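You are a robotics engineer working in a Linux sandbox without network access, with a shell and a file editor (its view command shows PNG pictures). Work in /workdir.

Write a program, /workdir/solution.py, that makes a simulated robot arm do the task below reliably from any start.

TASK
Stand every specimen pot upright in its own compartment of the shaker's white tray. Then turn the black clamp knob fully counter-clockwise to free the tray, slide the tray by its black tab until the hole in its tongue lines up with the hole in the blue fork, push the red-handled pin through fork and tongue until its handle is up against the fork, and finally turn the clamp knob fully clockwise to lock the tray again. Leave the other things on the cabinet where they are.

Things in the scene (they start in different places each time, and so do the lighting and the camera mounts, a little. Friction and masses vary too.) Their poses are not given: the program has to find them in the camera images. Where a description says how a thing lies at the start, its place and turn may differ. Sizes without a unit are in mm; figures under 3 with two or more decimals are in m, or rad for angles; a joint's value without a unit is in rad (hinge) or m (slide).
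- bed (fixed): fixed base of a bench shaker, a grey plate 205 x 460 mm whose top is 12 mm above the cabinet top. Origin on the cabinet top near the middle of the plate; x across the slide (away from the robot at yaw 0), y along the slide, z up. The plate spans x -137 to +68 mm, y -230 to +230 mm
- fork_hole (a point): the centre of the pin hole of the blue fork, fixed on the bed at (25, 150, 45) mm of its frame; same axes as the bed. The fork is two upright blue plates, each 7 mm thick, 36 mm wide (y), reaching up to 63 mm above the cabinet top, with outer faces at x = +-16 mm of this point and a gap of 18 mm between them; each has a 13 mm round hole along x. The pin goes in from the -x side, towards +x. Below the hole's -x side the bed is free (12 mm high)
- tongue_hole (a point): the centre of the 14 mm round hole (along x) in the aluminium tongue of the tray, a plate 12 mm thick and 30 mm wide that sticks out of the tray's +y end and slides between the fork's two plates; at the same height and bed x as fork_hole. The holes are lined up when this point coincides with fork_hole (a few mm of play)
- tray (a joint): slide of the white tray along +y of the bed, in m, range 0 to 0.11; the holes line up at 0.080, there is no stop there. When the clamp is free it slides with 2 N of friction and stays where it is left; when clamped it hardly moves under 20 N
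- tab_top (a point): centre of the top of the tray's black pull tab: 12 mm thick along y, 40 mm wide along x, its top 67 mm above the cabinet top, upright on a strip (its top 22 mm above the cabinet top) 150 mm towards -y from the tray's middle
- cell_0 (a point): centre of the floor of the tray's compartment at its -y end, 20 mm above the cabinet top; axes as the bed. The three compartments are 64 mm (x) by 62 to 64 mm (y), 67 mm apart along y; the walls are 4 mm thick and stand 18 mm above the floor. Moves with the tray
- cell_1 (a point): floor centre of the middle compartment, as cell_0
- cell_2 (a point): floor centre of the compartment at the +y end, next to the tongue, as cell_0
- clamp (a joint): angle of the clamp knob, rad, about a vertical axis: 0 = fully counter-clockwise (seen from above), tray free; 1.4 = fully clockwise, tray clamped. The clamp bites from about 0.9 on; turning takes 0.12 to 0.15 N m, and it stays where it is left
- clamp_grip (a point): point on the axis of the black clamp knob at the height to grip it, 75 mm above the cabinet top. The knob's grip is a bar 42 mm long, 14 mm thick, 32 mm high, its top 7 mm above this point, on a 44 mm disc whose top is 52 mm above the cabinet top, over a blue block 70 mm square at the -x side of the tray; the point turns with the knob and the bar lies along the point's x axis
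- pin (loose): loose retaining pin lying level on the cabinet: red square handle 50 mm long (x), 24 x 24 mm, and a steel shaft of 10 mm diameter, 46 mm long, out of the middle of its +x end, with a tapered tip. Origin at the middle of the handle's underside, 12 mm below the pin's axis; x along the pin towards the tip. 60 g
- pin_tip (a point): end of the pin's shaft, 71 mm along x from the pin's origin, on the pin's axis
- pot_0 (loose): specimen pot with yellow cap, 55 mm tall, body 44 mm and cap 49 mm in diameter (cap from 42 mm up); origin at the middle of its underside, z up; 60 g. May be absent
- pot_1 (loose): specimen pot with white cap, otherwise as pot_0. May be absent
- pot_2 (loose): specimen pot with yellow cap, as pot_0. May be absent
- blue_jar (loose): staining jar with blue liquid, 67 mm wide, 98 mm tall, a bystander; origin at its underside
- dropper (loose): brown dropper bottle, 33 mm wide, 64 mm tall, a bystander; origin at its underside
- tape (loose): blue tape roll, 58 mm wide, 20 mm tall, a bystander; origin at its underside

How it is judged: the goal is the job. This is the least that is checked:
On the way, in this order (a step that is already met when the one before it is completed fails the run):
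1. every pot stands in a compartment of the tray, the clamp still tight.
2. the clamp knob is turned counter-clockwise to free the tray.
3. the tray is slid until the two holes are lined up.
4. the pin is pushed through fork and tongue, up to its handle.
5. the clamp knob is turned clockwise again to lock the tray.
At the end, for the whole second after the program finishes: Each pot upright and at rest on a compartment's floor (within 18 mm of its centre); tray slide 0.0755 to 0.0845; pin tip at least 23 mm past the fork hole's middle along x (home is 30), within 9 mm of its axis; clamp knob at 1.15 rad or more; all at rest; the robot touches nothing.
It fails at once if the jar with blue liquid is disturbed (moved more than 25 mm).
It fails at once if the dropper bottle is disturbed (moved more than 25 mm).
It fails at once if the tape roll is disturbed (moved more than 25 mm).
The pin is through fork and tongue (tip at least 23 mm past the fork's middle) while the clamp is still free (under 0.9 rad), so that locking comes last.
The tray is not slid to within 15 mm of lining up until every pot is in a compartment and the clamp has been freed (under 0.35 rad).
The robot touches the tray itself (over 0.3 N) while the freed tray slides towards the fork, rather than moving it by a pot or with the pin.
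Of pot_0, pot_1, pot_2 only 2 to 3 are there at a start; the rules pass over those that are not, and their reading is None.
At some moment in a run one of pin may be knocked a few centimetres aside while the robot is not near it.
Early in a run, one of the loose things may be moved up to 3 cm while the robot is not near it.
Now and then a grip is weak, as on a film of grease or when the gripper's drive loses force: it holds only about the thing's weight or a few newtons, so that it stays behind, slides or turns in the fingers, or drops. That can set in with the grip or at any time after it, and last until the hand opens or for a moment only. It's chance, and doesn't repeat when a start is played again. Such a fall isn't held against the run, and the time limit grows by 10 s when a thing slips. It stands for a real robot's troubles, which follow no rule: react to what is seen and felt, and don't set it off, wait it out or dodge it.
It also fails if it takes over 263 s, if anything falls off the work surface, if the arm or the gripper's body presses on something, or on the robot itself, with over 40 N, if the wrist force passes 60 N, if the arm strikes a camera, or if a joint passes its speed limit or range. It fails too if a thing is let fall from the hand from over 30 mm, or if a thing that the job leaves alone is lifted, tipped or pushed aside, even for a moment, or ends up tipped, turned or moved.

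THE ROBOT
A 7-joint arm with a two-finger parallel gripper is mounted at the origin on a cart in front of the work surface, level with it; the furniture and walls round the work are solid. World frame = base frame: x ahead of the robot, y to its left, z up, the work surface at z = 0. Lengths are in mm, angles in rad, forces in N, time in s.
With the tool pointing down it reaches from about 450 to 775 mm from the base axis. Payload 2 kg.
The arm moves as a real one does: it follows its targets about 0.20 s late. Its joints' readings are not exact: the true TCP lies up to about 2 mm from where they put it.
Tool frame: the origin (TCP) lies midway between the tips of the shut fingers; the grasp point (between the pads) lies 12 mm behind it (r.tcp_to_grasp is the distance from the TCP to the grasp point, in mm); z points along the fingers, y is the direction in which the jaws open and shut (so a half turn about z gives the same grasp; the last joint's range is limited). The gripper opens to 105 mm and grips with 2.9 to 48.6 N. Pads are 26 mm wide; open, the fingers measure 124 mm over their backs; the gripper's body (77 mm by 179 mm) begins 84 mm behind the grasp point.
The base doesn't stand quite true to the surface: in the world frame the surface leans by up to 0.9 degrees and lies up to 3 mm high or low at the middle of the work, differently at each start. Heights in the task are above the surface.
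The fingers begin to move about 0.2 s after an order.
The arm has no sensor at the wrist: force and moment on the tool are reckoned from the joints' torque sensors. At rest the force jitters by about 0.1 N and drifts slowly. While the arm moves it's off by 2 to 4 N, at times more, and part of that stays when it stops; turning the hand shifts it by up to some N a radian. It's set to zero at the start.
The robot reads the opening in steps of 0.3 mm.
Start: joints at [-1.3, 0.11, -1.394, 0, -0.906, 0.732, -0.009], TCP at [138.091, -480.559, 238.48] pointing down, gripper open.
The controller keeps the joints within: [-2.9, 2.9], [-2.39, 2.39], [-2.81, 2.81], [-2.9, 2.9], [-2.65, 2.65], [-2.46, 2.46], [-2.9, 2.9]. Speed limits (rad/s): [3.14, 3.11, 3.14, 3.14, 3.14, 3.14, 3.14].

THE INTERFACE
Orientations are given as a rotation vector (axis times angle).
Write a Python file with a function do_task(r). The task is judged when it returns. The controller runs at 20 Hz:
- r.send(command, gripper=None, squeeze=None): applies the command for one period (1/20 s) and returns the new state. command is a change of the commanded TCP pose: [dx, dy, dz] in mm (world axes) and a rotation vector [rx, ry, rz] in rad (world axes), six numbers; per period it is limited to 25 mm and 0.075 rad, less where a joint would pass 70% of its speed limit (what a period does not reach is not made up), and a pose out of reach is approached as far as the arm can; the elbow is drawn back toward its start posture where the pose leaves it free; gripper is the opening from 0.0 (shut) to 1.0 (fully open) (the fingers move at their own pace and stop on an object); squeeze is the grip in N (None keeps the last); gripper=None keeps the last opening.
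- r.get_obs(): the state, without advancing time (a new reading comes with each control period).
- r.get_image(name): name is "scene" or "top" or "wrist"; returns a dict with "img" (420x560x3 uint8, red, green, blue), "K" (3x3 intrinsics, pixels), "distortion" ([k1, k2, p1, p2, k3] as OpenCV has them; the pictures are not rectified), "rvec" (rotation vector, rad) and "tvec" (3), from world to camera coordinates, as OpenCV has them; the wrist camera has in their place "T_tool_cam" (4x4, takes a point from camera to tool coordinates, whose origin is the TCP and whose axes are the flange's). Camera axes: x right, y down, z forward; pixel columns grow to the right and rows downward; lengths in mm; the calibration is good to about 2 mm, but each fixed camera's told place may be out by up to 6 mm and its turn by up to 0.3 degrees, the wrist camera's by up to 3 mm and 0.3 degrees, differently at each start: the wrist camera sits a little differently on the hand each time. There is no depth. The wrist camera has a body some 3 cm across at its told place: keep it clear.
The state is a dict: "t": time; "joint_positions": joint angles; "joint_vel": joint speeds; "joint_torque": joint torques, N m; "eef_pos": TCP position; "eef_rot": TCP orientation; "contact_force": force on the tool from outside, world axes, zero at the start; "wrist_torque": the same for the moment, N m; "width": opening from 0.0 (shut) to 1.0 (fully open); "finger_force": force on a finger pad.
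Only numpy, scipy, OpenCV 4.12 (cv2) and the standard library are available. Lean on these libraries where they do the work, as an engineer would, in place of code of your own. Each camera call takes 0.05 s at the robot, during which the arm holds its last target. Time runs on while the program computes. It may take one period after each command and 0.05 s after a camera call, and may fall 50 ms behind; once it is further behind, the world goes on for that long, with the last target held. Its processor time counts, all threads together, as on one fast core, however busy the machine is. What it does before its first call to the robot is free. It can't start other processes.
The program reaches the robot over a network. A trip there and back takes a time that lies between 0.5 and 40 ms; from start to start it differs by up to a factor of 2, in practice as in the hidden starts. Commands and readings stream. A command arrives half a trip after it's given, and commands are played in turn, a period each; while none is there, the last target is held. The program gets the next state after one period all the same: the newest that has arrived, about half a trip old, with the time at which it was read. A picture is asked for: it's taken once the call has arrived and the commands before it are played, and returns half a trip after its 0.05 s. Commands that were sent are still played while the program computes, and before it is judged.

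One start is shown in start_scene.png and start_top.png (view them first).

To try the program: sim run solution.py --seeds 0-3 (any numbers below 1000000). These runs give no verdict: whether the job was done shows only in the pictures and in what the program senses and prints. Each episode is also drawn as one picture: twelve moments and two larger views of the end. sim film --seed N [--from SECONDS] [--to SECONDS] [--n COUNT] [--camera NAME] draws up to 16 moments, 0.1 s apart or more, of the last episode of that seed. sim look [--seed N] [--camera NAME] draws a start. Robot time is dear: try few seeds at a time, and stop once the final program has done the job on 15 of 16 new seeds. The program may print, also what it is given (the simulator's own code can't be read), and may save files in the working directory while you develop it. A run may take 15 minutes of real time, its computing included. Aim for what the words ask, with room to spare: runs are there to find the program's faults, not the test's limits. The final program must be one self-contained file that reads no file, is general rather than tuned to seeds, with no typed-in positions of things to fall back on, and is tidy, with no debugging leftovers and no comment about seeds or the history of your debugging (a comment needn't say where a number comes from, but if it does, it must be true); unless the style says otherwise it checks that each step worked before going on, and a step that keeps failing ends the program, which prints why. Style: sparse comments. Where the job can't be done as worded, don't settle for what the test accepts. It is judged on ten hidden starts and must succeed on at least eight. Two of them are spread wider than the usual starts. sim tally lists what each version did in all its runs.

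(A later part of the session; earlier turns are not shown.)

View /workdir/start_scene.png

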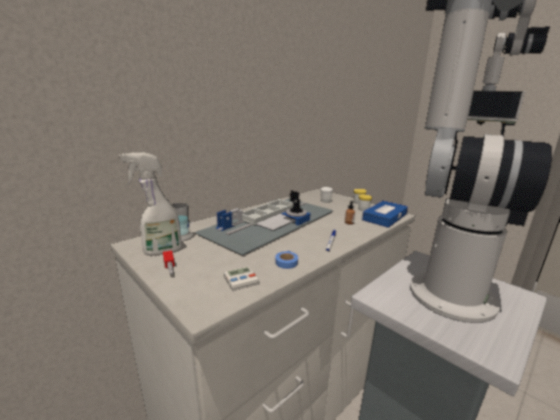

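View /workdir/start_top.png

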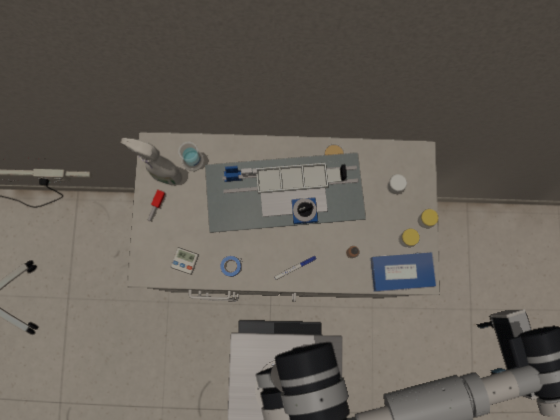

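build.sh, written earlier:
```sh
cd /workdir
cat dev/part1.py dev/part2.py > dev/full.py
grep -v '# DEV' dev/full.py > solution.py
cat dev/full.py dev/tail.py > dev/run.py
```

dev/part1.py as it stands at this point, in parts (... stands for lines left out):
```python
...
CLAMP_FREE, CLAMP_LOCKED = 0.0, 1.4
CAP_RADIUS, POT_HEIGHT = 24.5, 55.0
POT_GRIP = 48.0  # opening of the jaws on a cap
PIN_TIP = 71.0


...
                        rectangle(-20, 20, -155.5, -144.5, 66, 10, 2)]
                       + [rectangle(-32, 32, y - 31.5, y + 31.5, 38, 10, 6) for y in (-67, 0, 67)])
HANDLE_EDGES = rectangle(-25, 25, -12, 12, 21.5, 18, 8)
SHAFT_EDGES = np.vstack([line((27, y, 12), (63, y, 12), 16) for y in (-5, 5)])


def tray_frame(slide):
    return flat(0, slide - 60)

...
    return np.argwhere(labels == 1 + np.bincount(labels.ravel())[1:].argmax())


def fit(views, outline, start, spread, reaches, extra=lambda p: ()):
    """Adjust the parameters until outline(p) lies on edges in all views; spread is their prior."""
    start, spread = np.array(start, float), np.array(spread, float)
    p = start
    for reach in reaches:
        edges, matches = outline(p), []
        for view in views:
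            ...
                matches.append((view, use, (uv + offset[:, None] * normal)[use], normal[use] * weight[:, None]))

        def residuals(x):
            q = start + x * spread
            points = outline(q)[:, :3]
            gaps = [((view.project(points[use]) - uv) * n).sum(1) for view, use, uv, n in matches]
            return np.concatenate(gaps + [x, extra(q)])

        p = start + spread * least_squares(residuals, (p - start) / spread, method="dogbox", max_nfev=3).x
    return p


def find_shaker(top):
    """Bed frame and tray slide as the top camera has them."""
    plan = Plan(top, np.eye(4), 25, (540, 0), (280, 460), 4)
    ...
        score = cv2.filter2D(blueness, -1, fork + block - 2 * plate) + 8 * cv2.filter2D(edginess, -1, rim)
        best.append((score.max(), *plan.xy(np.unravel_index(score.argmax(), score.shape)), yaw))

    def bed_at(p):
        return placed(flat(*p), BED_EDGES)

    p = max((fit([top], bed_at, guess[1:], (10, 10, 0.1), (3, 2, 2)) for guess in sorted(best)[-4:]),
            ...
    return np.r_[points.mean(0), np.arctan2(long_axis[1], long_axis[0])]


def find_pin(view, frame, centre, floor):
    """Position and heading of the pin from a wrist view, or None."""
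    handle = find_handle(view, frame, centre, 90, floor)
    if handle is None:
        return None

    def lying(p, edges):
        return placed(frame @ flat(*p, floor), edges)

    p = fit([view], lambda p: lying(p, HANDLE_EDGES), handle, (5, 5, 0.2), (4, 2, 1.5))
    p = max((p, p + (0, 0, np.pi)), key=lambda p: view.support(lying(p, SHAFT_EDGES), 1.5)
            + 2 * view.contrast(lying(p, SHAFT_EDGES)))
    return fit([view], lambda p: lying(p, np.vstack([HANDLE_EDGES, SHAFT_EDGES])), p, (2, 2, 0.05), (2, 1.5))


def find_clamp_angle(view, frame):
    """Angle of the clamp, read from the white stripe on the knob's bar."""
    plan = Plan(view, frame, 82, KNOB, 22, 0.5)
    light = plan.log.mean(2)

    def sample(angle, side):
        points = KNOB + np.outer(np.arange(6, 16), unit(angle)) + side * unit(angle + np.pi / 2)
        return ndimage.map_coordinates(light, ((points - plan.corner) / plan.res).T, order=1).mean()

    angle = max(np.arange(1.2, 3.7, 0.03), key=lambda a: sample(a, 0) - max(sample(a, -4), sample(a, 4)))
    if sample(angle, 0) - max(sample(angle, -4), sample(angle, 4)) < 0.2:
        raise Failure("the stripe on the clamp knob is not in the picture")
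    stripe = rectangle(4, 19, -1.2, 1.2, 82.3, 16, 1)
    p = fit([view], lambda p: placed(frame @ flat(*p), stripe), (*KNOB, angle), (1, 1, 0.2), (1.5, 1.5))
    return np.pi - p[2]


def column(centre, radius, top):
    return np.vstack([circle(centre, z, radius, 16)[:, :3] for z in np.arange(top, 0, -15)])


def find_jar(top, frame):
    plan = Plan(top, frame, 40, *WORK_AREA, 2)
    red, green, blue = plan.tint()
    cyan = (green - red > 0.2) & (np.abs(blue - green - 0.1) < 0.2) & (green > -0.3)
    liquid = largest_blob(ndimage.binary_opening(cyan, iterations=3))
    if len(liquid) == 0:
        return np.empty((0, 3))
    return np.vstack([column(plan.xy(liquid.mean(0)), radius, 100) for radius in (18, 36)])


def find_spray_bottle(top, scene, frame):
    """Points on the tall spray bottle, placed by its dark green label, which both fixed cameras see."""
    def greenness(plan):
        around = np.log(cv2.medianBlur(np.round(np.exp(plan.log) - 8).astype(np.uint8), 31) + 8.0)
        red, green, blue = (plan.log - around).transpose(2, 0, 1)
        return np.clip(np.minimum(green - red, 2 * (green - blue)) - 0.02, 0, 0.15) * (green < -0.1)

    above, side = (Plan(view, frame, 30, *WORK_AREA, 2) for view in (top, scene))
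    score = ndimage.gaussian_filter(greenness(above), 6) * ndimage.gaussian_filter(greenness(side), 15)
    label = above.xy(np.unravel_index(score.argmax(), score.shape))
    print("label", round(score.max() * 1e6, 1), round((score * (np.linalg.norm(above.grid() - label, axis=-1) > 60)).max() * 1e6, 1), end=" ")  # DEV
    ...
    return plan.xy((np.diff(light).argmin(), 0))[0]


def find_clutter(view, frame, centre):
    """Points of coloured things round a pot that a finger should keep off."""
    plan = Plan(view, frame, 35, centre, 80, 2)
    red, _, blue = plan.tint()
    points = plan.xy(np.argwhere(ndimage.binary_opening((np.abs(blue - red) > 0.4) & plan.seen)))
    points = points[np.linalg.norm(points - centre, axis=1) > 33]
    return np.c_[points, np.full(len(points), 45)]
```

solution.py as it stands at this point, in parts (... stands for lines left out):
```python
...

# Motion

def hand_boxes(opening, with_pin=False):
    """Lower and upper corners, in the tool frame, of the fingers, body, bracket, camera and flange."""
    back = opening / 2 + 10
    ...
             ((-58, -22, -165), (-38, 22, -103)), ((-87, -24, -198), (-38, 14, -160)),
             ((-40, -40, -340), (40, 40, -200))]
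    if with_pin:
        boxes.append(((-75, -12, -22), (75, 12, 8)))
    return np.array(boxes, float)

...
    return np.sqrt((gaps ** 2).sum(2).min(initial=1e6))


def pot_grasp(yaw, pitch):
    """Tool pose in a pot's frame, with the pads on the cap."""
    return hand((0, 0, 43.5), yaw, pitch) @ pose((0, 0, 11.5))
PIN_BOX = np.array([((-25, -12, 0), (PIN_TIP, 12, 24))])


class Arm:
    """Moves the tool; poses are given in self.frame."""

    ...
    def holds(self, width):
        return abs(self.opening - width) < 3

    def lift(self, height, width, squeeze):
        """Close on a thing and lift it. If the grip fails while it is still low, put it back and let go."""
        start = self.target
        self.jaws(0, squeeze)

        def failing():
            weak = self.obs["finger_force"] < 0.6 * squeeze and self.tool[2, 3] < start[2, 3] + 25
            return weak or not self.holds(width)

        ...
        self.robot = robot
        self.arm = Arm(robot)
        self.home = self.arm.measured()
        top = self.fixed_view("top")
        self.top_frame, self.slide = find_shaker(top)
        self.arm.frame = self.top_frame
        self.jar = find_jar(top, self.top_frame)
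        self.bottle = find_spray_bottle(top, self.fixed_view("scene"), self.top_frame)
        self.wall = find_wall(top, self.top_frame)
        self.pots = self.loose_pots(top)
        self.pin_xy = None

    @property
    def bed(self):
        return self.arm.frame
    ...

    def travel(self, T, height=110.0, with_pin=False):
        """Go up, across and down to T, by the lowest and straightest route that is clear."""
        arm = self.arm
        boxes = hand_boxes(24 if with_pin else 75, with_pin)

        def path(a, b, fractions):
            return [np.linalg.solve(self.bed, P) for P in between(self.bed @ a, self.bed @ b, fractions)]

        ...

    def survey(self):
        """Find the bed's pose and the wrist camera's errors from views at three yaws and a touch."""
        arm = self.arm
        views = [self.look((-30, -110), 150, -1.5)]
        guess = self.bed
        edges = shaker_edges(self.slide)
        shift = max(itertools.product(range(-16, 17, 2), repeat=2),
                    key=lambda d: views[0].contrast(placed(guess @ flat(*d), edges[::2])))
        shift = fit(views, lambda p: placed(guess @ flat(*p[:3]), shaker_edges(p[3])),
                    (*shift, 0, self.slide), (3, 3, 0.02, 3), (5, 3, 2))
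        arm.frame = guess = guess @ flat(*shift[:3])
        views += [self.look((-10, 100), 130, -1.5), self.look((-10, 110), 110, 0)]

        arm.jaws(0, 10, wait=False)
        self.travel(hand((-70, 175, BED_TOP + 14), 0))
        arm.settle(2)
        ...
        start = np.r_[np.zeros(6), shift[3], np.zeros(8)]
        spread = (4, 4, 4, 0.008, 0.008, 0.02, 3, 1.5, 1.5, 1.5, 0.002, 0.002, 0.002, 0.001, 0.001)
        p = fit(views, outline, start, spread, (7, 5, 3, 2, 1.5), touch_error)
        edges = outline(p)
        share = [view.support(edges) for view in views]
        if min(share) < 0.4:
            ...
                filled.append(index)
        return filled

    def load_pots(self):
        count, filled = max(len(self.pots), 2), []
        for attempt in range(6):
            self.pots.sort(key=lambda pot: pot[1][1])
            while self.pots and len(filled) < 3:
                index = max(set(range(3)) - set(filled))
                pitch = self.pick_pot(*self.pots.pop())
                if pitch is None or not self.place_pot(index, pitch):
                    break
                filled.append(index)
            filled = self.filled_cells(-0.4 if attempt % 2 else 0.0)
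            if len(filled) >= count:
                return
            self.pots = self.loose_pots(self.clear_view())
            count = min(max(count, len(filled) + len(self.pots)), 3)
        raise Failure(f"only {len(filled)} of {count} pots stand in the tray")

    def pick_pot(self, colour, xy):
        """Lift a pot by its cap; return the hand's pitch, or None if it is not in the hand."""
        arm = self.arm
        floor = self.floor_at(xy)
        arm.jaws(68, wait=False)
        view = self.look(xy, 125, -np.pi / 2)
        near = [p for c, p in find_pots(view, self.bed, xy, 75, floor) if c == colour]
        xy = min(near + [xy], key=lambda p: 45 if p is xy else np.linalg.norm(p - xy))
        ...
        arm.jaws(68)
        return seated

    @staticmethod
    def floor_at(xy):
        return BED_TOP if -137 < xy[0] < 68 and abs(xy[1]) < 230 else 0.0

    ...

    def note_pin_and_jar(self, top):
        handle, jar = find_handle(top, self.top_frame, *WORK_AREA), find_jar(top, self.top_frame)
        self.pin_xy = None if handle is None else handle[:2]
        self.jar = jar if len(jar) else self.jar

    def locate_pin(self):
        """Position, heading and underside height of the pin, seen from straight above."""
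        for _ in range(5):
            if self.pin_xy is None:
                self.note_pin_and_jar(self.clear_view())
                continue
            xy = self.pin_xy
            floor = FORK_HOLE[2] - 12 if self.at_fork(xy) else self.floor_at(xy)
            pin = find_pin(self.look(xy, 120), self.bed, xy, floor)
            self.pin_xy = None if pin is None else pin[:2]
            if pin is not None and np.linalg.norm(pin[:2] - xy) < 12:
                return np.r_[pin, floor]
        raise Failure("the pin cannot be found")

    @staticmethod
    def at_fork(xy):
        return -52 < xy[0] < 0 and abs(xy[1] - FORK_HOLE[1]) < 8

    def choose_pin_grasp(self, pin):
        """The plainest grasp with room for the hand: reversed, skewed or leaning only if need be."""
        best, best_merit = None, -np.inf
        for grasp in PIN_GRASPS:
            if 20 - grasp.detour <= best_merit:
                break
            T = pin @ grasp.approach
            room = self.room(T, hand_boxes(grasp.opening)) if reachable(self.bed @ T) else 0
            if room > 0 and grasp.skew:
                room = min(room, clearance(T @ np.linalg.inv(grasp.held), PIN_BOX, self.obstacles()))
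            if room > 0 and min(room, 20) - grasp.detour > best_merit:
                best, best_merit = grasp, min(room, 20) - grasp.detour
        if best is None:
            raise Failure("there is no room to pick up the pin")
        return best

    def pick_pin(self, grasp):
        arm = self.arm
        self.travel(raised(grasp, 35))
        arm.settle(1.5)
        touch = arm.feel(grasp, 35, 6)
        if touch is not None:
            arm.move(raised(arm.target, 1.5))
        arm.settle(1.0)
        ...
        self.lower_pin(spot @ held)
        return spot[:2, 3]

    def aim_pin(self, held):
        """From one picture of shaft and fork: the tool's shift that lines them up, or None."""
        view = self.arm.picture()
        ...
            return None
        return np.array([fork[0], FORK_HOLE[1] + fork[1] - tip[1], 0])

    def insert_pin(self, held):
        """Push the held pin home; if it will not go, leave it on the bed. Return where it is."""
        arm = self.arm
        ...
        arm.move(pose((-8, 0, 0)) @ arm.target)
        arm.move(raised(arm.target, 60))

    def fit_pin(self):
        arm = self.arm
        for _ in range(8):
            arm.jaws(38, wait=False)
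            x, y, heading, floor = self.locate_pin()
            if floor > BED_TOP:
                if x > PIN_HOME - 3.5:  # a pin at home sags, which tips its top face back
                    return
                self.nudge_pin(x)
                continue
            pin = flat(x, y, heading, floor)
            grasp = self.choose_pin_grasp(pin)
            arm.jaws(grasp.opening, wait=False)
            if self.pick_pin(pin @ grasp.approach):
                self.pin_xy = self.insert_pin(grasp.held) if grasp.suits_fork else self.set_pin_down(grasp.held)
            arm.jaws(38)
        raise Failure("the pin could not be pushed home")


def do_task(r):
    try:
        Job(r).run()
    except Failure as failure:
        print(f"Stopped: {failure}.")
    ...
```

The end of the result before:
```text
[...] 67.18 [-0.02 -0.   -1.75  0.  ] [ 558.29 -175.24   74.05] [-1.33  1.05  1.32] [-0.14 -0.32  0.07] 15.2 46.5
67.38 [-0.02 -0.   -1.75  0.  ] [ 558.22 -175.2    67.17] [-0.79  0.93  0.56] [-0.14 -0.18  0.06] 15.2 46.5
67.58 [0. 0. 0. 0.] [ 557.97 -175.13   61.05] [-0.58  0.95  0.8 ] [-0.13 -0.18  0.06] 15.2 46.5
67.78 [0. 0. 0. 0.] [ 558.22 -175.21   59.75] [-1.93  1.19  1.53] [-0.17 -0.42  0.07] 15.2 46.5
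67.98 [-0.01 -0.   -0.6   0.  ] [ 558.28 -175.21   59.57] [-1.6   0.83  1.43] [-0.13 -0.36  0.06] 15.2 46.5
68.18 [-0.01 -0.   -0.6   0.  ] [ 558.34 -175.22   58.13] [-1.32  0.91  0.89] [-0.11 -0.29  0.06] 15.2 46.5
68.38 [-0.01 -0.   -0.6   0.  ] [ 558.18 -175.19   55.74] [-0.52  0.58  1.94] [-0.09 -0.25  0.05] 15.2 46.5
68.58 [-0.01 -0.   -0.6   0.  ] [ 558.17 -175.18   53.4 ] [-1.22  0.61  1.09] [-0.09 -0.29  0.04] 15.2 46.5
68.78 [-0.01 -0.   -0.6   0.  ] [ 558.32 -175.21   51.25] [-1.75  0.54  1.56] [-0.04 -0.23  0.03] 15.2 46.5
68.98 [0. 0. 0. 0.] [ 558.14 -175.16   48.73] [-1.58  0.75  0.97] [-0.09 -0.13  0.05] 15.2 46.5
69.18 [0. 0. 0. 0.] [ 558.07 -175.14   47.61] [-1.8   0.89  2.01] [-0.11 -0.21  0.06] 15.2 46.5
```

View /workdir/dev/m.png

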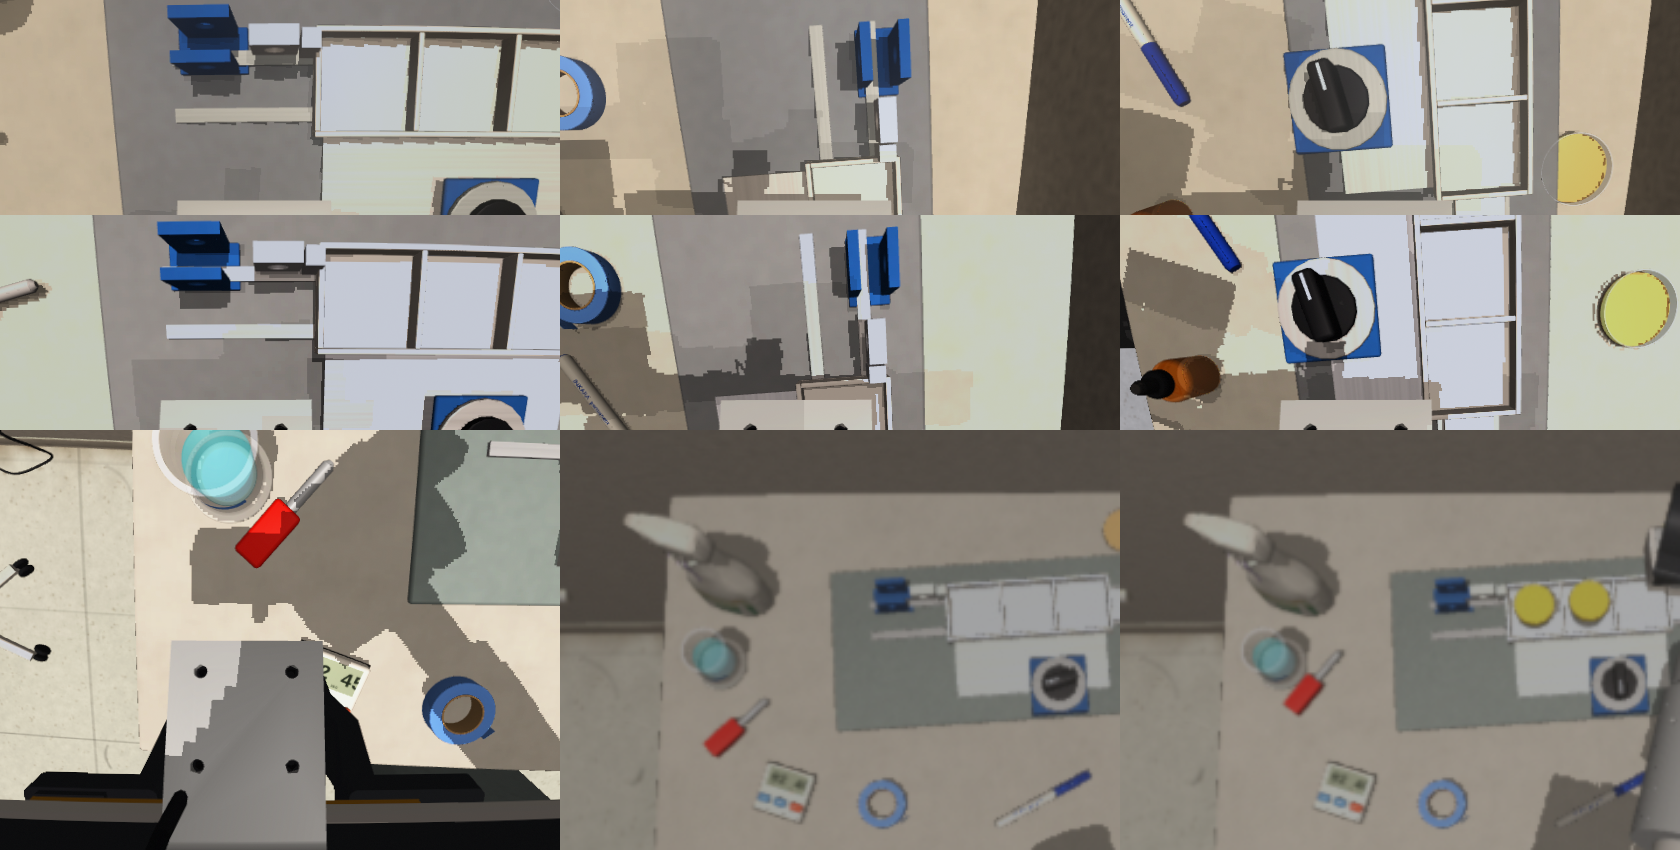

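```bash
cd /workdir; python3 - <<'E'
def sub(a,b,new):
    global s
    i=s.index(a); j=s.index(b,i); s=s[:i]+new+s[j:]
def rep(a,b):
    global s
    assert a in s,a
    s=s.replace(a,b)
s=open('dev/part1.py').read()
rep('''def tray_frame(''','''FALLEN_POT_EDGES = np.vstack(
    [line((0, y, 3), (0, y, 40), 12) for y in (-22, 22)] + [line((0, y, 43), (0, y, 54), 6) for y in (-24.5, 24.5)]
    + [circle((0, 0), 54.5, 24, 32)] + [np.roll(circle((0, 0), z, r, 32), 7, 0)[:15] for z, r in ((0.5, 21.5), (42, 24.5))])


def fallen_pot(x, y, z, heading, rise):
    """Frame of a pot with its middle at x, y, z and its axis at a heading and rise; its x side is up."""
    return flat(x, y, heading + np.pi, z) @ pose(rotvec=(0, rise - np.pi / 2, 0)) @ pose((0, 0, -POT_HEIGHT / 2))


def tray_frame(''')
s=s.replace("16) for y in (-5, 5)])\n\n\nFALLEN","16) for y in (-5, 5)])\nFALLEN")
rep('''def find_shaker(top):''','''def best_shift(view, frame, outline, reach):
    """The shift along the frame's x and y that puts an outline on the strongest edges."""
    shifts = itertools.product(np.arange(-reach, reach + 0.1, 1.5), repeat=2)
    return np.array(max(shifts, key=lambda d: view.contrast(placed(frame @ flat(*d), outline))))


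def find_shaker(top):''')
sub('def find_pin(','def find_clamp_angle','''def find_pin(view, frame, centre, floor):
    """Position, heading and height of the pin from a wrist view, or None."""
    handle = find_handle(view, frame, centre, 90, floor)
    if handle is None:
        return None

    def lying(p, edges):
        return placed(frame @ flat(*p), edges)

    p = fit([view], lambda p: lying(p, HANDLE_EDGES), (*handle, floor), (5, 5, 0.2, 20), (4, 3, 2, 1.5))
    p = max((p, p + (0, 0, np.pi, 0)), key=lambda p: view.support(lying(p, SHAFT_EDGES), 1.5)
            + 2 * view.contrast(lying(p, SHAFT_EDGES)))
    both = np.vstack([HANDLE_EDGES, SHAFT_EDGES])
    return np.r_[fit([view], lambda q: lying((*q, floor), both), p[:3], (2, 2, 0.05), (2, 1.5)), p[3]]


def find_arrivals(before, after, frame):
    """Middles of the pot-sized things that are in the second top picture but not the first, largest first."""
    old, new = (Plan(view, frame, 35, *WORK_AREA, 2) for view in (before, after))
    changed = np.abs(new.tint() - old.tint()).max(0) > 0.07
    busy = ndimage.gaussian_filter(np.minimum(np.linalg.norm(np.gradient(new.log, axis=(0, 1)), axis=(0, 3)), 0.06), 7)
    score = ndimage.gaussian_filter(changed * 1.0, 7) * busy
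    peaks = (score == ndimage.maximum_filter(score, 21)) & (score > 0.006)
    print("arrivals", new.xy(np.argwhere(peaks)).tolist(), score[peaks] * 1000)  # DEV
    return new.xy(np.argwhere(peaks)[np.argsort(-score[peaks])])


def find_fallen_pot(views, frame, centre, floor):
    """Parameters for fallen_pot of a pot lying or leaning near centre, and the share of its outline seen."""
    guesses = []
    for heading in np.arange(0, 2 * np.pi, np.pi / 18):
        turned = flat(*centre, heading)
        plan = Plan(views[0], frame @ turned, floor + 32, (0, 0), 69, 1.5)
        steps = [ndimage.gaussian_filter(np.minimum(np.linalg.norm(g, axis=2), 0.08), 0.7) * plan.seen
                 for g in np.gradient(plan.log, axis=(0, 1))]
        for rise in (0.05, 0.4, 0.8, 1.2):
            edges = placed(fallen_pot(0, 0, 0, 0, rise), FALLEN_POT_EDGES)
            cells = tuple(np.round(edges[:, :2] / 1.5 + 25).astype(int).T)
            score = 0
            for step, weight in zip(steps, edges[:, [4, 3]].T ** 2):
                kernel = np.zeros((51, 51))
                np.add.at(kernel, cells, weight)
                score += cv2.filter2D(step, -1, kernel)[26:-26, 26:-26]
            spot = plan.xy(np.add(np.unravel_index(score.argmax(), score.shape), 26))
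            guesses.append((score.max(), *apply(turned, (*spot, floor + 27)), heading, rise))

    def outline(p):
        return placed(frame @ fallen_pot(*p), FALLEN_POT_EDGES)

    fits = [fit(views, outline, guess[1:], (4, 4, 8, 0.15, 0.2), (5, 3, 2)) for guess in sorted(guesses)[-10:]]
    shares = [np.mean([view.support(outline(p)) for view in views]) for p in fits]
    return fits[np.argmax(shares)], max(shares)


''')
sub('def find_clutter(','\0' if 0 else '    return np.c_[points','''def find_clutter(view, frame, centre, height):
    """Points of strongly coloured things near centre, other than the red pin."""
    plan = Plan(view, frame, height, centre, 90, 2)
    red, green, blue = plan.tint()
    coloured = (np.abs(blue - red) > 0.4) & ~ndimage.binary_dilation(red - green > 0.7, iterations=3)
    points = plan.xy(np.argwhere(ndimage.binary_opening(coloured & plan.seen)))
''')
rep("np.full(len(points), 45)","np.full(len(points), height)")
open('dev/part1.py','w').write(s)

s=open('dev/part2.py').read()
sub('def pot_grasp','class Arm:','''def finger_boxes(opening):
    return np.array([((-13, y, -96), (13, y + 10, 0)) for y in (-opening / 2 - 10, opening / 2)])


def pot_grasp(yaw, pitch, depth=11.5):
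    """Tool pose in a pot's frame, with the pads on the cap and the fingertips depth past its axis."""
    return hand((0, 0, 43.5), yaw, pitch) @ pose((0, 0, depth))


class PinGrasp:
    """Tool poses in the pin's frame: on approach, and once the jaws have squared the handle."""

    def __init__(self, along, flip, skew, pitch, roll):
        def tool(yaw, roll):
            T = hand((along, 0, 5 + 12 * abs(np.sin(pitch)) + 19 * abs(np.sin(roll))), yaw, pitch, roll)
            return pose((*(8 * T[:2, 2]), 0)) @ T

        self.approach, self.held = tool(flip + skew, roll), tool(flip, 0)
        self.along, self.skew = along, skew
        self.dev = (along, flip, skew, pitch, roll)  # DEV
        self.width = 24 if along < 25 else 10
        self.opening = self.width + 14 + 30 * abs(skew)
        self.suits_fork = not (along != 3 or flip or skew or pitch or roll)
        self.detour = (4 * (not self.suits_fork) + abs(along - 3) / 20 + flip / 6
                       + 6 * abs(skew) + 5 * abs(pitch) + 14 * abs(roll))


def pin_grasps():
    """Grasps by the handle, its rear end or the shaft, plainest first."""
    grasps = []
    for flip, pitch in itertools.product((0, np.pi), (0, -0.25, 0.25, -0.5, 0.5, -0.75, 0.75)):
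        grasps += [PinGrasp(3, flip, skew, pitch, 0) for skew in (0, -0.35, 0.35, -0.7, 0.7)]
        grasps += [PinGrasp(3, flip, 0, pitch, roll) for roll in (-0.18, 0.18, -0.35, 0.35)]
        grasps.append(PinGrasp(-19, flip, 0, pitch, 0))
        if abs(pitch) < 0.3:
            grasps += [PinGrasp(along, flip, 0, pitch, 0) for along in (46, 60)]
    return sorted(grasps, key=lambda grasp: grasp.detour)


PIN_GRASPS = pin_grasps()
PIN_BOXES = np.array([((-25, -12, 0), (25, 12, 24)), ((25, -5, 7), (PIN_TIP, 5, 17))])


''')
rep('''def hand_boxes(opening, with_pin=False):''','''def hand_boxes(opening, with_pin=False):''')
rep("((-75, -12, -22), (75, 12, 8))","((-88, -12, -22), (88, 12, 8))")
rep('''    def lift(self, height, width, squeeze):
        """Close on a thing and lift it. If the grip fails while it is still low, put it back and let go."""
        start = self.target
        self.jaws(0, squeeze)
''','''    def lift(self, height, width, squeeze, aside=None):
        """Close on a thing, draw it aside if asked, and lift it; put it back if the grip fails early."""
        self.jaws(0, squeeze)
        if aside is not None and self.holds(width):
            self.move(pose(aside) @ self.target, 30)
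        start = self.target
''')
rep("self.obs[\"finger_force\"] < 0.6 * squeeze","self.obs[\"finger_force\"] < 0.5 * squeeze")
rep('''        top = self.fixed_view("top")
        self.top_frame''','''        self.first_top = top = self.fixed_view("top")
        self.top_frame''')
sub('        views = [self.look((-30, -110)','        arm.jaws(0, 10, wait=False)','''        edges = shaker_edges(self.slide)
        views = [self.look((-30, -110), 150, -1.5)]
        guess = self.bed @ flat(*best_shift(views[0], self.bed, edges[::3], 16.5))
        first = fit(views, lambda p: placed(guess @ flat(*p[:3]), shaker_edges(p[3])),
                    (0, 0, 0, self.slide), (3, 3, 0.02, 3), (5, 3, 2))
        arm.frame = guess = guess @ flat(*first[:3])
        views += [self.look((-10, 100), 130, -1.5), self.look((-10, 110), 110, 0)]

''')
sub('        def bed_at(p):\n            return guess @ pose','        edges = outline(p)','''        # What the views disagree by turns with the hand: that is the mount's shift.
        edges = shaker_edges(first[3])
        shifts = [best_shift(view, guess, edges[::3], 13.5) for view in views]
        model = np.vstack([np.hstack([np.eye(2), -(guess[:3, :3].T @ view.cam[:3, :3])[:2, :2]]) for view in views])
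        x, y, right, down = least_squares(lambda q: model @ q - np.ravel(shifts), np.zeros(4), loss="soft_l1").x
        print("shifts", np.ravel(shifts), model @ (x, y, right, down))  # DEV

        def bed_at(p):
            return guess @ pose(p[:3], p[3:6])

        def outline(p):
            for view in views:
                view.calibrate(p[7:])
            return placed(bed_at(p), shaker_edges(p[6]))

        def touch_error(p):
            return [(apply(np.linalg.inv(bed_at(p)), touch)[2] - BED_TOP + 0.2) / 0.05]

        prior = np.r_[x, y, np.zeros(4), first[3], np.zeros(8)]
        spread = (4, 4, 4, 0.008, 0.008, 0.02, 3, 1.5, 1.5, 1.5, 0.002, 0.002, 0.002, 0.001, 0.001)
        start = prior.copy()
        start[7:9] = right, down
        p = fit(views, outline, start, spread, (5, 4, 3, 2, 1.5), touch_error, prior)
''')
sub('    def load_pots','    def pick_pot','''    def load_pots(self):
        count = max(len(self.pots), 2)
        for attempt in range(8):
            self.pots.sort(key=lambda pot: pot[1][1])
            while self.pots and len(self.filled) < 3 and self.move_pot(*self.pots.pop()):
                pass
            self.filled = self.filled_cells(-0.4 if attempt % 2 else 0.0)
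            if len(self.filled) >= count:
                return
            top = self.clear_view()
            self.pots = self.loose_pots(top)
            if len(self.filled) + len(self.pots) < count and not self.recover_pot(top):
                self.pots = []
        raise Failure(f"only {len(self.filled)} of {count} pots stand in the tray")

    def low_things(self):
        """Points on the shaker's upper parts and on the standing pots."""
        tray = tray_frame(self.slide)
        pots = [column(self.cell(index), CAP_RADIUS, CELL_FLOOR + POT_HEIGHT) for index in self.filled]
        pots += [column(xy, CAP_RADIUS, POT_HEIGHT) for _, xy in self.pots]
        return np.vstack([apply(tray, TRAY_EDGES[:, :3]), BED_EDGES[:, :3], column(KNOB, 22, 82)] + pots)

''')
rep("        self.pin_xy = None\n\n    @property","        self.filled = []\n        self.pin_xy = None\n\n    @property")
sub('    def pick_pot','    @staticmethod\n    def floor_at','''    def move_pot(self, colour, xy):
        """Take a standing pot to a free compartment; return whether it was felt to arrive."""
        floor = self.floor_at(xy)
        self.arm.jaws(68, wait=False)
        view = self.look(xy, 125, -np.pi / 2)
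        near = [p for c, p in find_pots(view, self.bed, xy, 75, floor) if c == colour]
        print("pot", colour, xy, [p - xy for p in near], round(self.arm.obs["t"], 1))  # DEV
        xy = min(near + [xy], key=lambda p: 45 if p is xy else np.linalg.norm(p - xy))
        points = np.vstack([find_clutter(view, self.bed, xy, 40), self.low_things()]
                           + [column(p, CAP_RADIUS, POT_HEIGHT) for p in near if p is not xy])
        points = points[np.linalg.norm(points[:, :2] - xy, axis=1) > 32]
        pot = flat(*xy, 0, floor)

        def merit(option):
            room = self.pot_room(pot @ pot_grasp(*option), points)
            return room - 1.5 * abs(option[0] + np.pi / 2) - 10 * abs(option[1])

        option = max(itertools.product(np.arange(-2.8, 1.61, 0.1), (0, -0.3)), key=merit)
        print("  pot grasp", np.array(option), round(merit(option), 1))  # DEV
        if merit(option) == -np.inf:
            raise Failure("a pot is out of reach")
        return self.pick_pot(pot @ pot_grasp(*option)) and self.seat_pot(pot_grasp(0, option[1]))

    def pot_room(self, T, points):
        if not reachable(self.bed @ T):
            return -np.inf
        boxes = hand_boxes(68)
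        return min(clearance(T, np.vstack([finger_boxes(68), boxes[1:]]), points), self.gap(T, boxes) - 3, 15)

    def pick_pot(self, grasp):
        arm = self.arm
        self.travel(raised(grasp, 45), 120)
        arm.settle(2)
        touch = arm.feel(grasp, 45, 7)
        arrived = touch is None or touch[2] < grasp[2, 3] + 5
        if arrived and arm.lift(120 - grasp[2, 3], POT_GRIP, 20):
            return True
        arm.jaws(68)
        return False

    def set_pot_down(self, options):
        """Feel for the floor at one of the tool poses and let go; return whether the pot was still held."""
        arm = self.arm
        options = [T for T in options if reachable(self.bed @ T)]
        goal = max(options, key=lambda T: min(self.room(T, hand_boxes(68)), 15)
                   - np.abs(hand_coords(self.bed @ T) - hand_coords(arm.commanded))[3:].sum())
        self.travel(raised(goal, 120 - goal[2, 3]), 120)
        touch = None
        if arm.holds(POT_GRIP):
            arm.move(raised(goal, 28))
            arm.settle(2)
            touch = arm.feel(raised(goal, 6), 35, 6)
            if touch is None:
                touch = arm.feel(raised(goal, -7), 12, 4)
        held = arm.holds(POT_GRIP)
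        print("  place", touch if touch is None else touch - goal[:3, 3], round(arm.opening, 1), round(arm.obs["finger_force"], 1))  # DEV
        if not held:
            print(f"A pot was lost on the way at {arm.obs['t']:.0f} s.")
        arm.jaws(68)
        return held

    def seat_pot(self, held):
        """Stand the pot in the farthest free compartment, with the jaws across the row."""
        index = max(set(range(3)) - set(self.filled))
        seated = self.set_pot_down([flat(*self.cell(index), yaw, CELL_FLOOR) @ held for yaw in (-np.pi / 2, np.pi / 2)])
        if seated:
            self.filled.append(index)
        return seated

    def see_fallen_pot(self, xy):
        in_tray = (np.abs(xy - self.cell(1)) < (36, 102)).all()
        views = [self.look(xy + (0, side), 130) for side in (0, 55)]
        p, share = find_fallen_pot(views, self.bed, xy, CELL_FLOOR if in_tray else self.floor_at(xy))
        print("fallen", xy, p, round(share, 2), round(self.arm.obs["t"], 1))  # DEV
        return (p, views[0]) if share > 0.5 else None

    def recover_pot(self, top):
        """Find a pot that has fallen over and seat it, by way of the bed if the hand cannot lean where it lies."""
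        arm = self.arm
        arm.jaws(68, wait=False)
        known = [self.cell(index) for index in self.filled] + [xy for _, xy in self.pots]
        handle = find_handle(top, self.top_frame, *WORK_AREA)
        known += [self.jar[:, :2].mean(0)] * bool(len(self.jar)) + ([] if handle is None else [handle[:2]])
        places = [xy for xy in find_arrivals(self.first_top, top, self.top_frame)
                  if all(np.linalg.norm(xy - other) > 35 for other in known)]
        found = next(filter(None, map(self.see_fallen_pot, places[:3])), None)
        if found is None:
            raise Failure("a pot is missing")
        for _ in range(2):
            p, view = found
            pot = fallen_pot(*p)
            clutter = find_clutter(view, self.bed, p[:2], 35)
            points = np.vstack([clutter[np.linalg.norm(clutter[:, :2] - p[:2], axis=1) > 42], self.low_things()])
            plumb = np.pi / 2 - p[4]
            options = [(side, lean, depth) for side in (0, 1) for lean in (min(MAX_LEAN, plumb), plumb)
                       for depth in (11.5, 7, 3.5)]

            def grasp(side, lean, depth):
                return pot_grasp(side * np.pi, (1 - 2 * side) * lean, depth)

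            def merit(option):
                room = min(self.pot_room(raised(pot @ grasp(*option), h), points) for h in (0, 20, 45))
                return min(room, 4) + 0.1 * option[2] + 1.5 * (option[1] <= MAX_LEAN)

            option = max(options, key=merit)
            print("  fallen grasp", np.array(option), round(merit(option), 1))  # DEV
            if merit(option) < -2:
                raise Failure("there is no room to pick up a fallen pot")
            if not self.pick_pot(pot @ grasp(*option)):
                return False
            if option[1] <= MAX_LEAN:
                return self.seat_pot(grasp(*option))
            if not self.set_pot_down([fallen_pot(*LAY_BY, BED_TOP + 23.5, heading, 0.05) @ grasp(*option)
                                      for heading in (-np.pi / 2, np.pi)]):
                return False
            found = self.see_fallen_pot(LAY_BY)
            if found is None:
                return False
        return False

''')
sub('    def locate_pin','    def pick_pin','''    def locate_pin(self):
        """The pin's frame, whether it hangs in the fork, and the wrist view that shows it."""
        for _ in range(5):
            if self.pin_xy is None:
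                self.note_pin_and_jar(self.clear_view())
                continue
            xy = self.pin_xy
            at_fork = -55 < xy[0] < 0 and abs(xy[1] - FORK_HOLE[1]) < 8
            floor = FORK_HOLE[2] - 12 if at_fork else self.floor_at(xy)
            view = self.look(xy, 120)
            pin = find_pin(view, self.bed, xy, floor)
            print("pin", xy, pin, floor, round(self.arm.obs["t"], 1))  # DEV
            self.pin_xy = None if pin is None else pin[:2]
            if pin is not None and np.linalg.norm(pin[:2] - xy) < 12:
                hanging = at_fork and pin[3] > BED_TOP + 9 and abs(np.sin(pin[2])) < 0.2
                return flat(*pin[:3], self.floor_at(pin[:2])), hanging, view
        raise Failure("the pin cannot be found")

    def choose_pin_grasp(self, pin, view, blocked):
        """The plainest grasp with room for the hand."""
        low = np.vstack([find_clutter(view, self.bed, pin[:2, 3], 20), self.low_things()])
        best, best_merit = None, -np.inf
        for grasp in PIN_GRASPS:
            T = pin @ grasp.approach
            if 20 - grasp.detour <= best_merit:
                break
            if grasp.along in blocked or not reachable(self.bed @ T):
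                continue
            boxes = hand_boxes(grasp.opening)
            room = min(self.room(T, boxes), 2 + 3 * clearance(T, boxes, low), 20)
            if grasp.skew:
                room = min(room, clearance(T @ np.linalg.inv(grasp.held), PIN_BOXES, np.vstack([low, self.obstacles()])))
            if room > 0 and room - grasp.detour > best_merit:
                best, best_merit = grasp, room - grasp.detour
        if best is None:
            raise Failure("there is no room to pick up the pin")
        print("  pin grasp", best.dev, round(best_merit + best.detour, 1))  # DEV
        return best

''')
sub('    def pick_pin','    def aim_pin','''    def reach_pin(self, T):
        """Lower the open fingers to T; return False if they land on something beside the pin."""
        arm = self.arm
        self.travel(raised(T, 35))
        arm.settle(1.5)
        touch = arm.feel(T, 30, 6)
        if touch is not None:
            arm.move(raised(arm.target, 1.5))
        arm.settle(1.0)
        return touch is None or touch[2] < T[2, 3] + 9

    def way_clear(self, pin):
        """A short drag that takes the pin off a tall thing it lies against, or None."""
        points = self.obstacles()
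        if clearance(pin, PIN_BOXES, points) > 8:
            return None
        return max((np.r_[8 * unit(a), 1] for a in np.arange(0, 2 * np.pi, 0.3)),
                   key=lambda d: clearance(pose(d) @ pin, PIN_BOXES, points))

    def lower_pin(self, spot, grasp):
        """Carry the pin to a spot on the bed and feel for it; return how much higher it was met."""
        arm, T = self.arm, spot @ grasp.held
        self.travel(raised(T, 20), 85, with_pin=True)
        arm.settle(2)
        touch = arm.feel(raised(T, -7), 14, 4) if arm.holds(grasp.width) else None
        print("  lower", touch if touch is None else touch - T[:3, 3], round(arm.opening, 1), round(arm.obs["finger_force"], 1))  # DEV
        if not arm.holds(grasp.width):
            print(f"The pin was lost on the way at {arm.obs['t']:.0f} s.")
            return None
        return None if touch is None else touch[2] - T[2, 3]

    def set_pin_down(self, grasp):
        """Lay the pin on the free part of the bed, where it can be grasped squarely. Return where."""
        spots = flat(-85, 170, 0, BED_TOP), flat(-85, 200, -np.pi / 2, BED_TOP), flat(-85, 155, np.pi / 2, BED_TOP)
        spot = max((s for s in spots if reachable(self.bed @ s @ grasp.held)),
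                   key=lambda s: min(self.room(s @ grasp.held, hand_boxes(38)), 25))
        self.lower_pin(spot, grasp)
        return spot[:2, 3]

''')
rep("def insert_pin(self, held):","def insert_pin(self, grasp):")
rep('''        arm = self.arm
        start_x, stroke = PIN_HOME - 58, 58
        rise = self.lower_pin(flat(start_x, FORK_HOLE[1], 0, BED_TOP) @ held)
''','''        arm, held, stroke = self.arm, grasp.held, 58
        start_x = PIN_HOME - stroke
        rise = self.lower_pin(flat(start_x, FORK_HOLE[1], 0, BED_TOP), grasp)
''')
sub('    def fit_pin','\n\ndef do_task','''    def fit_pin(self):
        arm, blocked = self.arm, []
        for _ in range(8):
            arm.jaws(38, wait=False)
            pin, hanging, view = self.locate_pin()
            if hanging:
                if pin[0, 3] > PIN_HOME - 3.5:  # a pin at home sags, which tips its top face back
                    return
                self.nudge_pin(pin[0, 3])
                continue
            grasp = self.choose_pin_grasp(pin, view, blocked)
            arm.jaws(grasp.opening, wait=False)
            if not self.reach_pin(pin @ grasp.approach):
                blocked.append(grasp.along)
                continue
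            if arm.lift(45, grasp.width, 45, self.way_clear(pin)):
                blocked = []
                self.pin_xy = self.insert_pin(grasp) if grasp.suits_fork else self.set_pin_down(grasp)
            arm.jaws(grasp.width + 14)
            arm.move(raised(arm.target, 40))
        raise Failure("the pin could not be pushed home")
''')
open('dev/part2.py','w').write(s)
s=open('dev/part1.py').read()
rep('''def fit(views, outline, start, spread, reaches, extra=lambda p: ()):
    """Adjust the parameters until outline(p) lies on edges in all views; spread is their prior."""
    start, spread = np.array(start, float), np.array(spread, float)
    p = start
''','''def fit(views, outline, start, spread, reaches, extra=lambda p: (), prior=None):
    """Adjust p until outline(p) lies on edges in all views; p is expected within spread of the prior."""
    p, spread = np.array(start, float), np.array(spread, float)
    prior = p if prior is None else prior
''')
rep("q = start + x * spread","q = prior + x * spread")
rep("p = start + spread * least_squares(residuals, (p - start) / spread","p = prior + spread * least_squares(residuals, (p - prior) / spread")
rep("PIN_TIP = 71.0","MAX_LEAN = 0.8  # of the hand on a pot that is to be seated\nLAY_BY = np.array([-75.0, 180.0])  # free part of the bed\nPIN_TIP = 71.0")
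open('dev/part1.py','w').write(s)
E
sh dev/build.sh
cat > dev/t10.py <<'E'
import sys; sys.path.insert(0,'dev')
from full import *
import pickle,glob,time
np.set_printoptions(precision=2,suppress=True,linewidth=160)
class Fake:
    def __init__(s,f): s.rec,s.log=pickle.load(open(f,'rb')); s.w=[d for d in s.rec if d['name']=='wrist']
    def get_obs(s): return s.log[0]
    def get_image(s,n): return [d for d in s.rec if d['name']==n][0]
def job(f):
    r=Fake(f); j=Job(r); it=iter(r.w)
    def look(*a):
        d=next(it); v=View(d,pose(d['o']['eef_pos'],d['o']['eef_rot'])); v.calibrate(j.arm.camera_error); return v
    j.look=look; j.travel=j.arm.jaws=j.arm.settle=j.arm.move=lambda *a,**k:None
    lo=min((o for o in r.log if o['t']<15),key=lambda o:o['eef_pos'][2])['eef_pos']
    j.arm.feel=lambda *a:apply(np.linalg.inv(j.bed),lo); t=time.process_time(); j.survey(); print('   t',round(time.process_time()-t,2))
    V=[look() for _ in r.w[5:]]
    return r,j,V
if __name__=='__main__':
  ims=[]
  for f in sorted(glob.glob('dev/logs/*.pk')):
    print(f); r,j,V=job(f)
    if 'drop' in f:
        top=View([d for d in r.rec if d['name']=='top'][-1]); A=find_arrivals(j.first_top,top,j.top_frame); print(j.loose_pots(top))
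        for xy in A:
            vs=sorted(V[-2:],key=lambda v:np.linalg.norm(apply(np.linalg.inv(j.bed),v.cam[:3,3])[:2]-xy))
            if not vs[0].trace(placed(j.bed,circle(xy,30,20)))[2].all(): continue
            t=time.process_time(); p,sh=find_fallen_pot(vs,j.bed,xy,20); print(xy,p,sh,time.process_time()-t)
            im=vs[0].img[:220,:,::-1].astype(np.uint8).copy()
            for u in vs[0].project(placed(j.bed@fallen_pot(*p),FALLEN_POT_EDGES)[:,:3]): cv2.circle(im,tuple(u.round().astype(int)),0,(0,0,255))
            ims.append(cv2.resize(im,None,fx=1.5,fy=1.5))
    else:
        for v in V:
            c=apply(np.linalg.inv(j.bed),v.cam[:3,3])
            if abs(c[2]-298)<3 and c[1]>100:
                fl=33 if abs(c[0]+30)<15 and abs(c[1]-150)<12 else j.floor_at(c); p=find_pin(v,j.bed,c[:2]+(15,0),fl); print('  pin',p,fl)
                if fl==0 and p is not None: j.choose_pin_grasp(flat(*p[:3]),v,[])
  cv2.imwrite('dev/m.png',np.vstack(ims))
E
python3 dev/t10.py
```

View /workdir/dev/m.png

```text
dev/logs/16085.pk
label 289.3 28.1 shifts [ 0.   0.   0.   0.  -1.5  1.5 -3.   0.  -3.   0. ] [ 0.02  0.02  0.02  0.01 -1.5   1.43 -3.02  0.02 -3.02  0.02]
survey [-2.25 -0.28  0.75] [-0.15  0.57  0.08] 0.1209811491003321 [ 0.99 -0.12  0.11] [-0.01  0.16 -0.03 -0.03 -0.01] [0.86 0.89 0.94 0.97 0.84]
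   t 1.58
  pin [-29.65 358.95   2.49   0.21] 0.0
  pin grasp (60, 0, 0, 0.25, 0) 20.0
  pin [-92.72 169.95   0.01   9.41] 12.0
  pin [-92.55 170.01   0.01   9.04] 12.0
  pin [-18.3  150.28   3.14  27.14] 33
dev/logs/31279.pk
label 92.9 34.8 shifts [ 0.   0.  -3.   0.  -3.  -1.5 -3.  -3.   0.  -3. ] [-1.57  0.01 -1.55  0.01 -2.96 -1.5  -1.56 -3.01 -1.56 -3.01]
survey [-1.09 -1.02 -2.18] [-0.2   0.68  0.69] 40.68676620770046 [-0.34 -1.49  0.92] [ 0.07  0.15 -0.31 -0.06 -0.03] [0.89 0.95 0.9  0.96 0.93]
   t 1.6
  pin [-83.92 344.09   5.55  -1.28] 0.0
  pin grasp (-19, 0, 0, -0.75, 0) 0.4
dev/logs/35806.pk
label 230.2 28.6 shifts [ 0.   0.   0.   0.   1.5  6.  -4.5  6.  -4.5  7.5] [ 0.16 -0.    0.16 -0.01  1.13  5.68 -4.48  7.05 -4.48  7.05]
survey [-2.48  4.42  0.23] [0.74 0.04 0.21] 28.119727999970486 [1.61 2.82 0.34] [-0.19  0.1  -0.1  -0.06 -0.01] [0.9  0.89 0.91 0.94 0.94]
   t 1.63
dev/logs/60491.pk
label 267.1 1.9 shifts [ 0.   0.  -1.5 -3.  -1.5  0.  -1.5 -3.   0.   0. ] [-0.66 -0.59 -0.66 -0.59 -1.16 -0.65 -1.14 -1.15 -1.14 -1.15]
survey [-0.85  0.58 -0.4 ] [0.02 0.78 0.49] 9.004154579020753 [ 0.41 -0.06  1.23] [ 0.03 -0.05 -0.32 -0.05 -0.02] [0.92 0.76 0.78 0.9  0.83]
   t 1.5
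  pin [-14.4  392.84   4.23  -1.33] 0.0
  pin grasp (60, 0, 0, 0.25, 0) 20.0
  pin [-85.96 205.55   4.72  10.01] 12.0
  pin [-18.25 149.81   0.01  28.72] 33
dev/logs/63630.pk
label 477.2 8.0 shifts [ 0.   0.  -1.5  0.   3.   0.   3.   3.   4.5  3. ] [-0.56  0.07 -0.57  0.07  2.94 -0.37  3.62  3.1   3.62  3.1 ]
survey [ 0.82  2.21 -1.28] [-0.22  1.13  0.45] 35.74109258294415 [-1.64  0.6   1.63] [-0.1  -0.04 -0.15 -0.07 -0.04] [0.84 0.98 0.94 0.98 0.93]
   t 1.62
dev/logs/79476.pk
label 283.6 6.2 shifts [0.  0.  0.  0.  1.5 0.  0.  1.5 0.  1.5] [ 0.02 -0.24  0.01 -0.24  0.93  0.53  0.24  1.5   0.24  1.5 ]
survey [-0.36  1.01  1.46] [0.73 0.25 0.11] 14.961779486834963 [0.53 0.39 1.08] [ 0.02 -0.06 -0.03 -0.05 -0.02] [0.94 0.96 0.85 0.98 0.96]
   t 1.72
  pin [-134.83  404.46   -2.74   -1.96] 0.0
  pin grasp (3, 0, 0, 0, 0) 20.0
  pin [-75.22 149.44   0.     9.34] 12.0
  pin [-17.78 149.95   0.    27.31] 33
dev/logs/drop49562.pk
label 189.7 6.4 shifts [0.  0.  1.5 0.  3.  0.  3.  1.5 3.  1.5] [ 0.95 -0.02  0.95 -0.02  2.74 -0.17  3.02  1.6   3.02  1.6 ]
survey [0.62 0.54 1.82] [0.09 1.16 0.05] 43.20349170123755 [-1.42  0.23  2.37] [ 0.02  0.04 -0.05 -0.07 -0.03] [0.85 0.98 0.92 0.98 0.96]
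   t 1.63
arrivals [[-126, 350], [-20, 60], [-16, -90], [122, -242]] [34.94 42.17 34.67 33.48]
[]
[-20  60] [-12.51  49.34  47.58   1.92   0.15] 0.6020408163265306 0.5286229559999995
[-16 -90] [ -4.08 -67.34  47.78   3.15   0.04] 0.4897959183673469 0.5380156939999985
dev/logs/drop79476.pk
label 293.4 6.3 shifts [0.  0.  0.  0.  1.5 0.  0.  1.5 0.  1.5] [ 0.02 -0.24  0.01 -0.24  0.93  0.53  0.24  1.5   0.24  1.5 ]
survey [-0.34  0.99  1.46] [0.74 0.24 0.1 ] 14.982521468264922 [0.5  0.48 1.11] [ 0.03 -0.06 -0.01 -0.05 -0.03] [0.93 0.94 0.84 0.98 0.96]
   t 1.58
arrivals [[-140, 398], [-124, -286], [-4, 24], [72, -128]] [29.74 42.98 36.56 40.58]
[('yellow', array([-136.65, -305.12]))]
[-4 24] [ 8.02 18.98 50.53  4.74  0.03] 0.6584249084249084 0.5366873199999986
```

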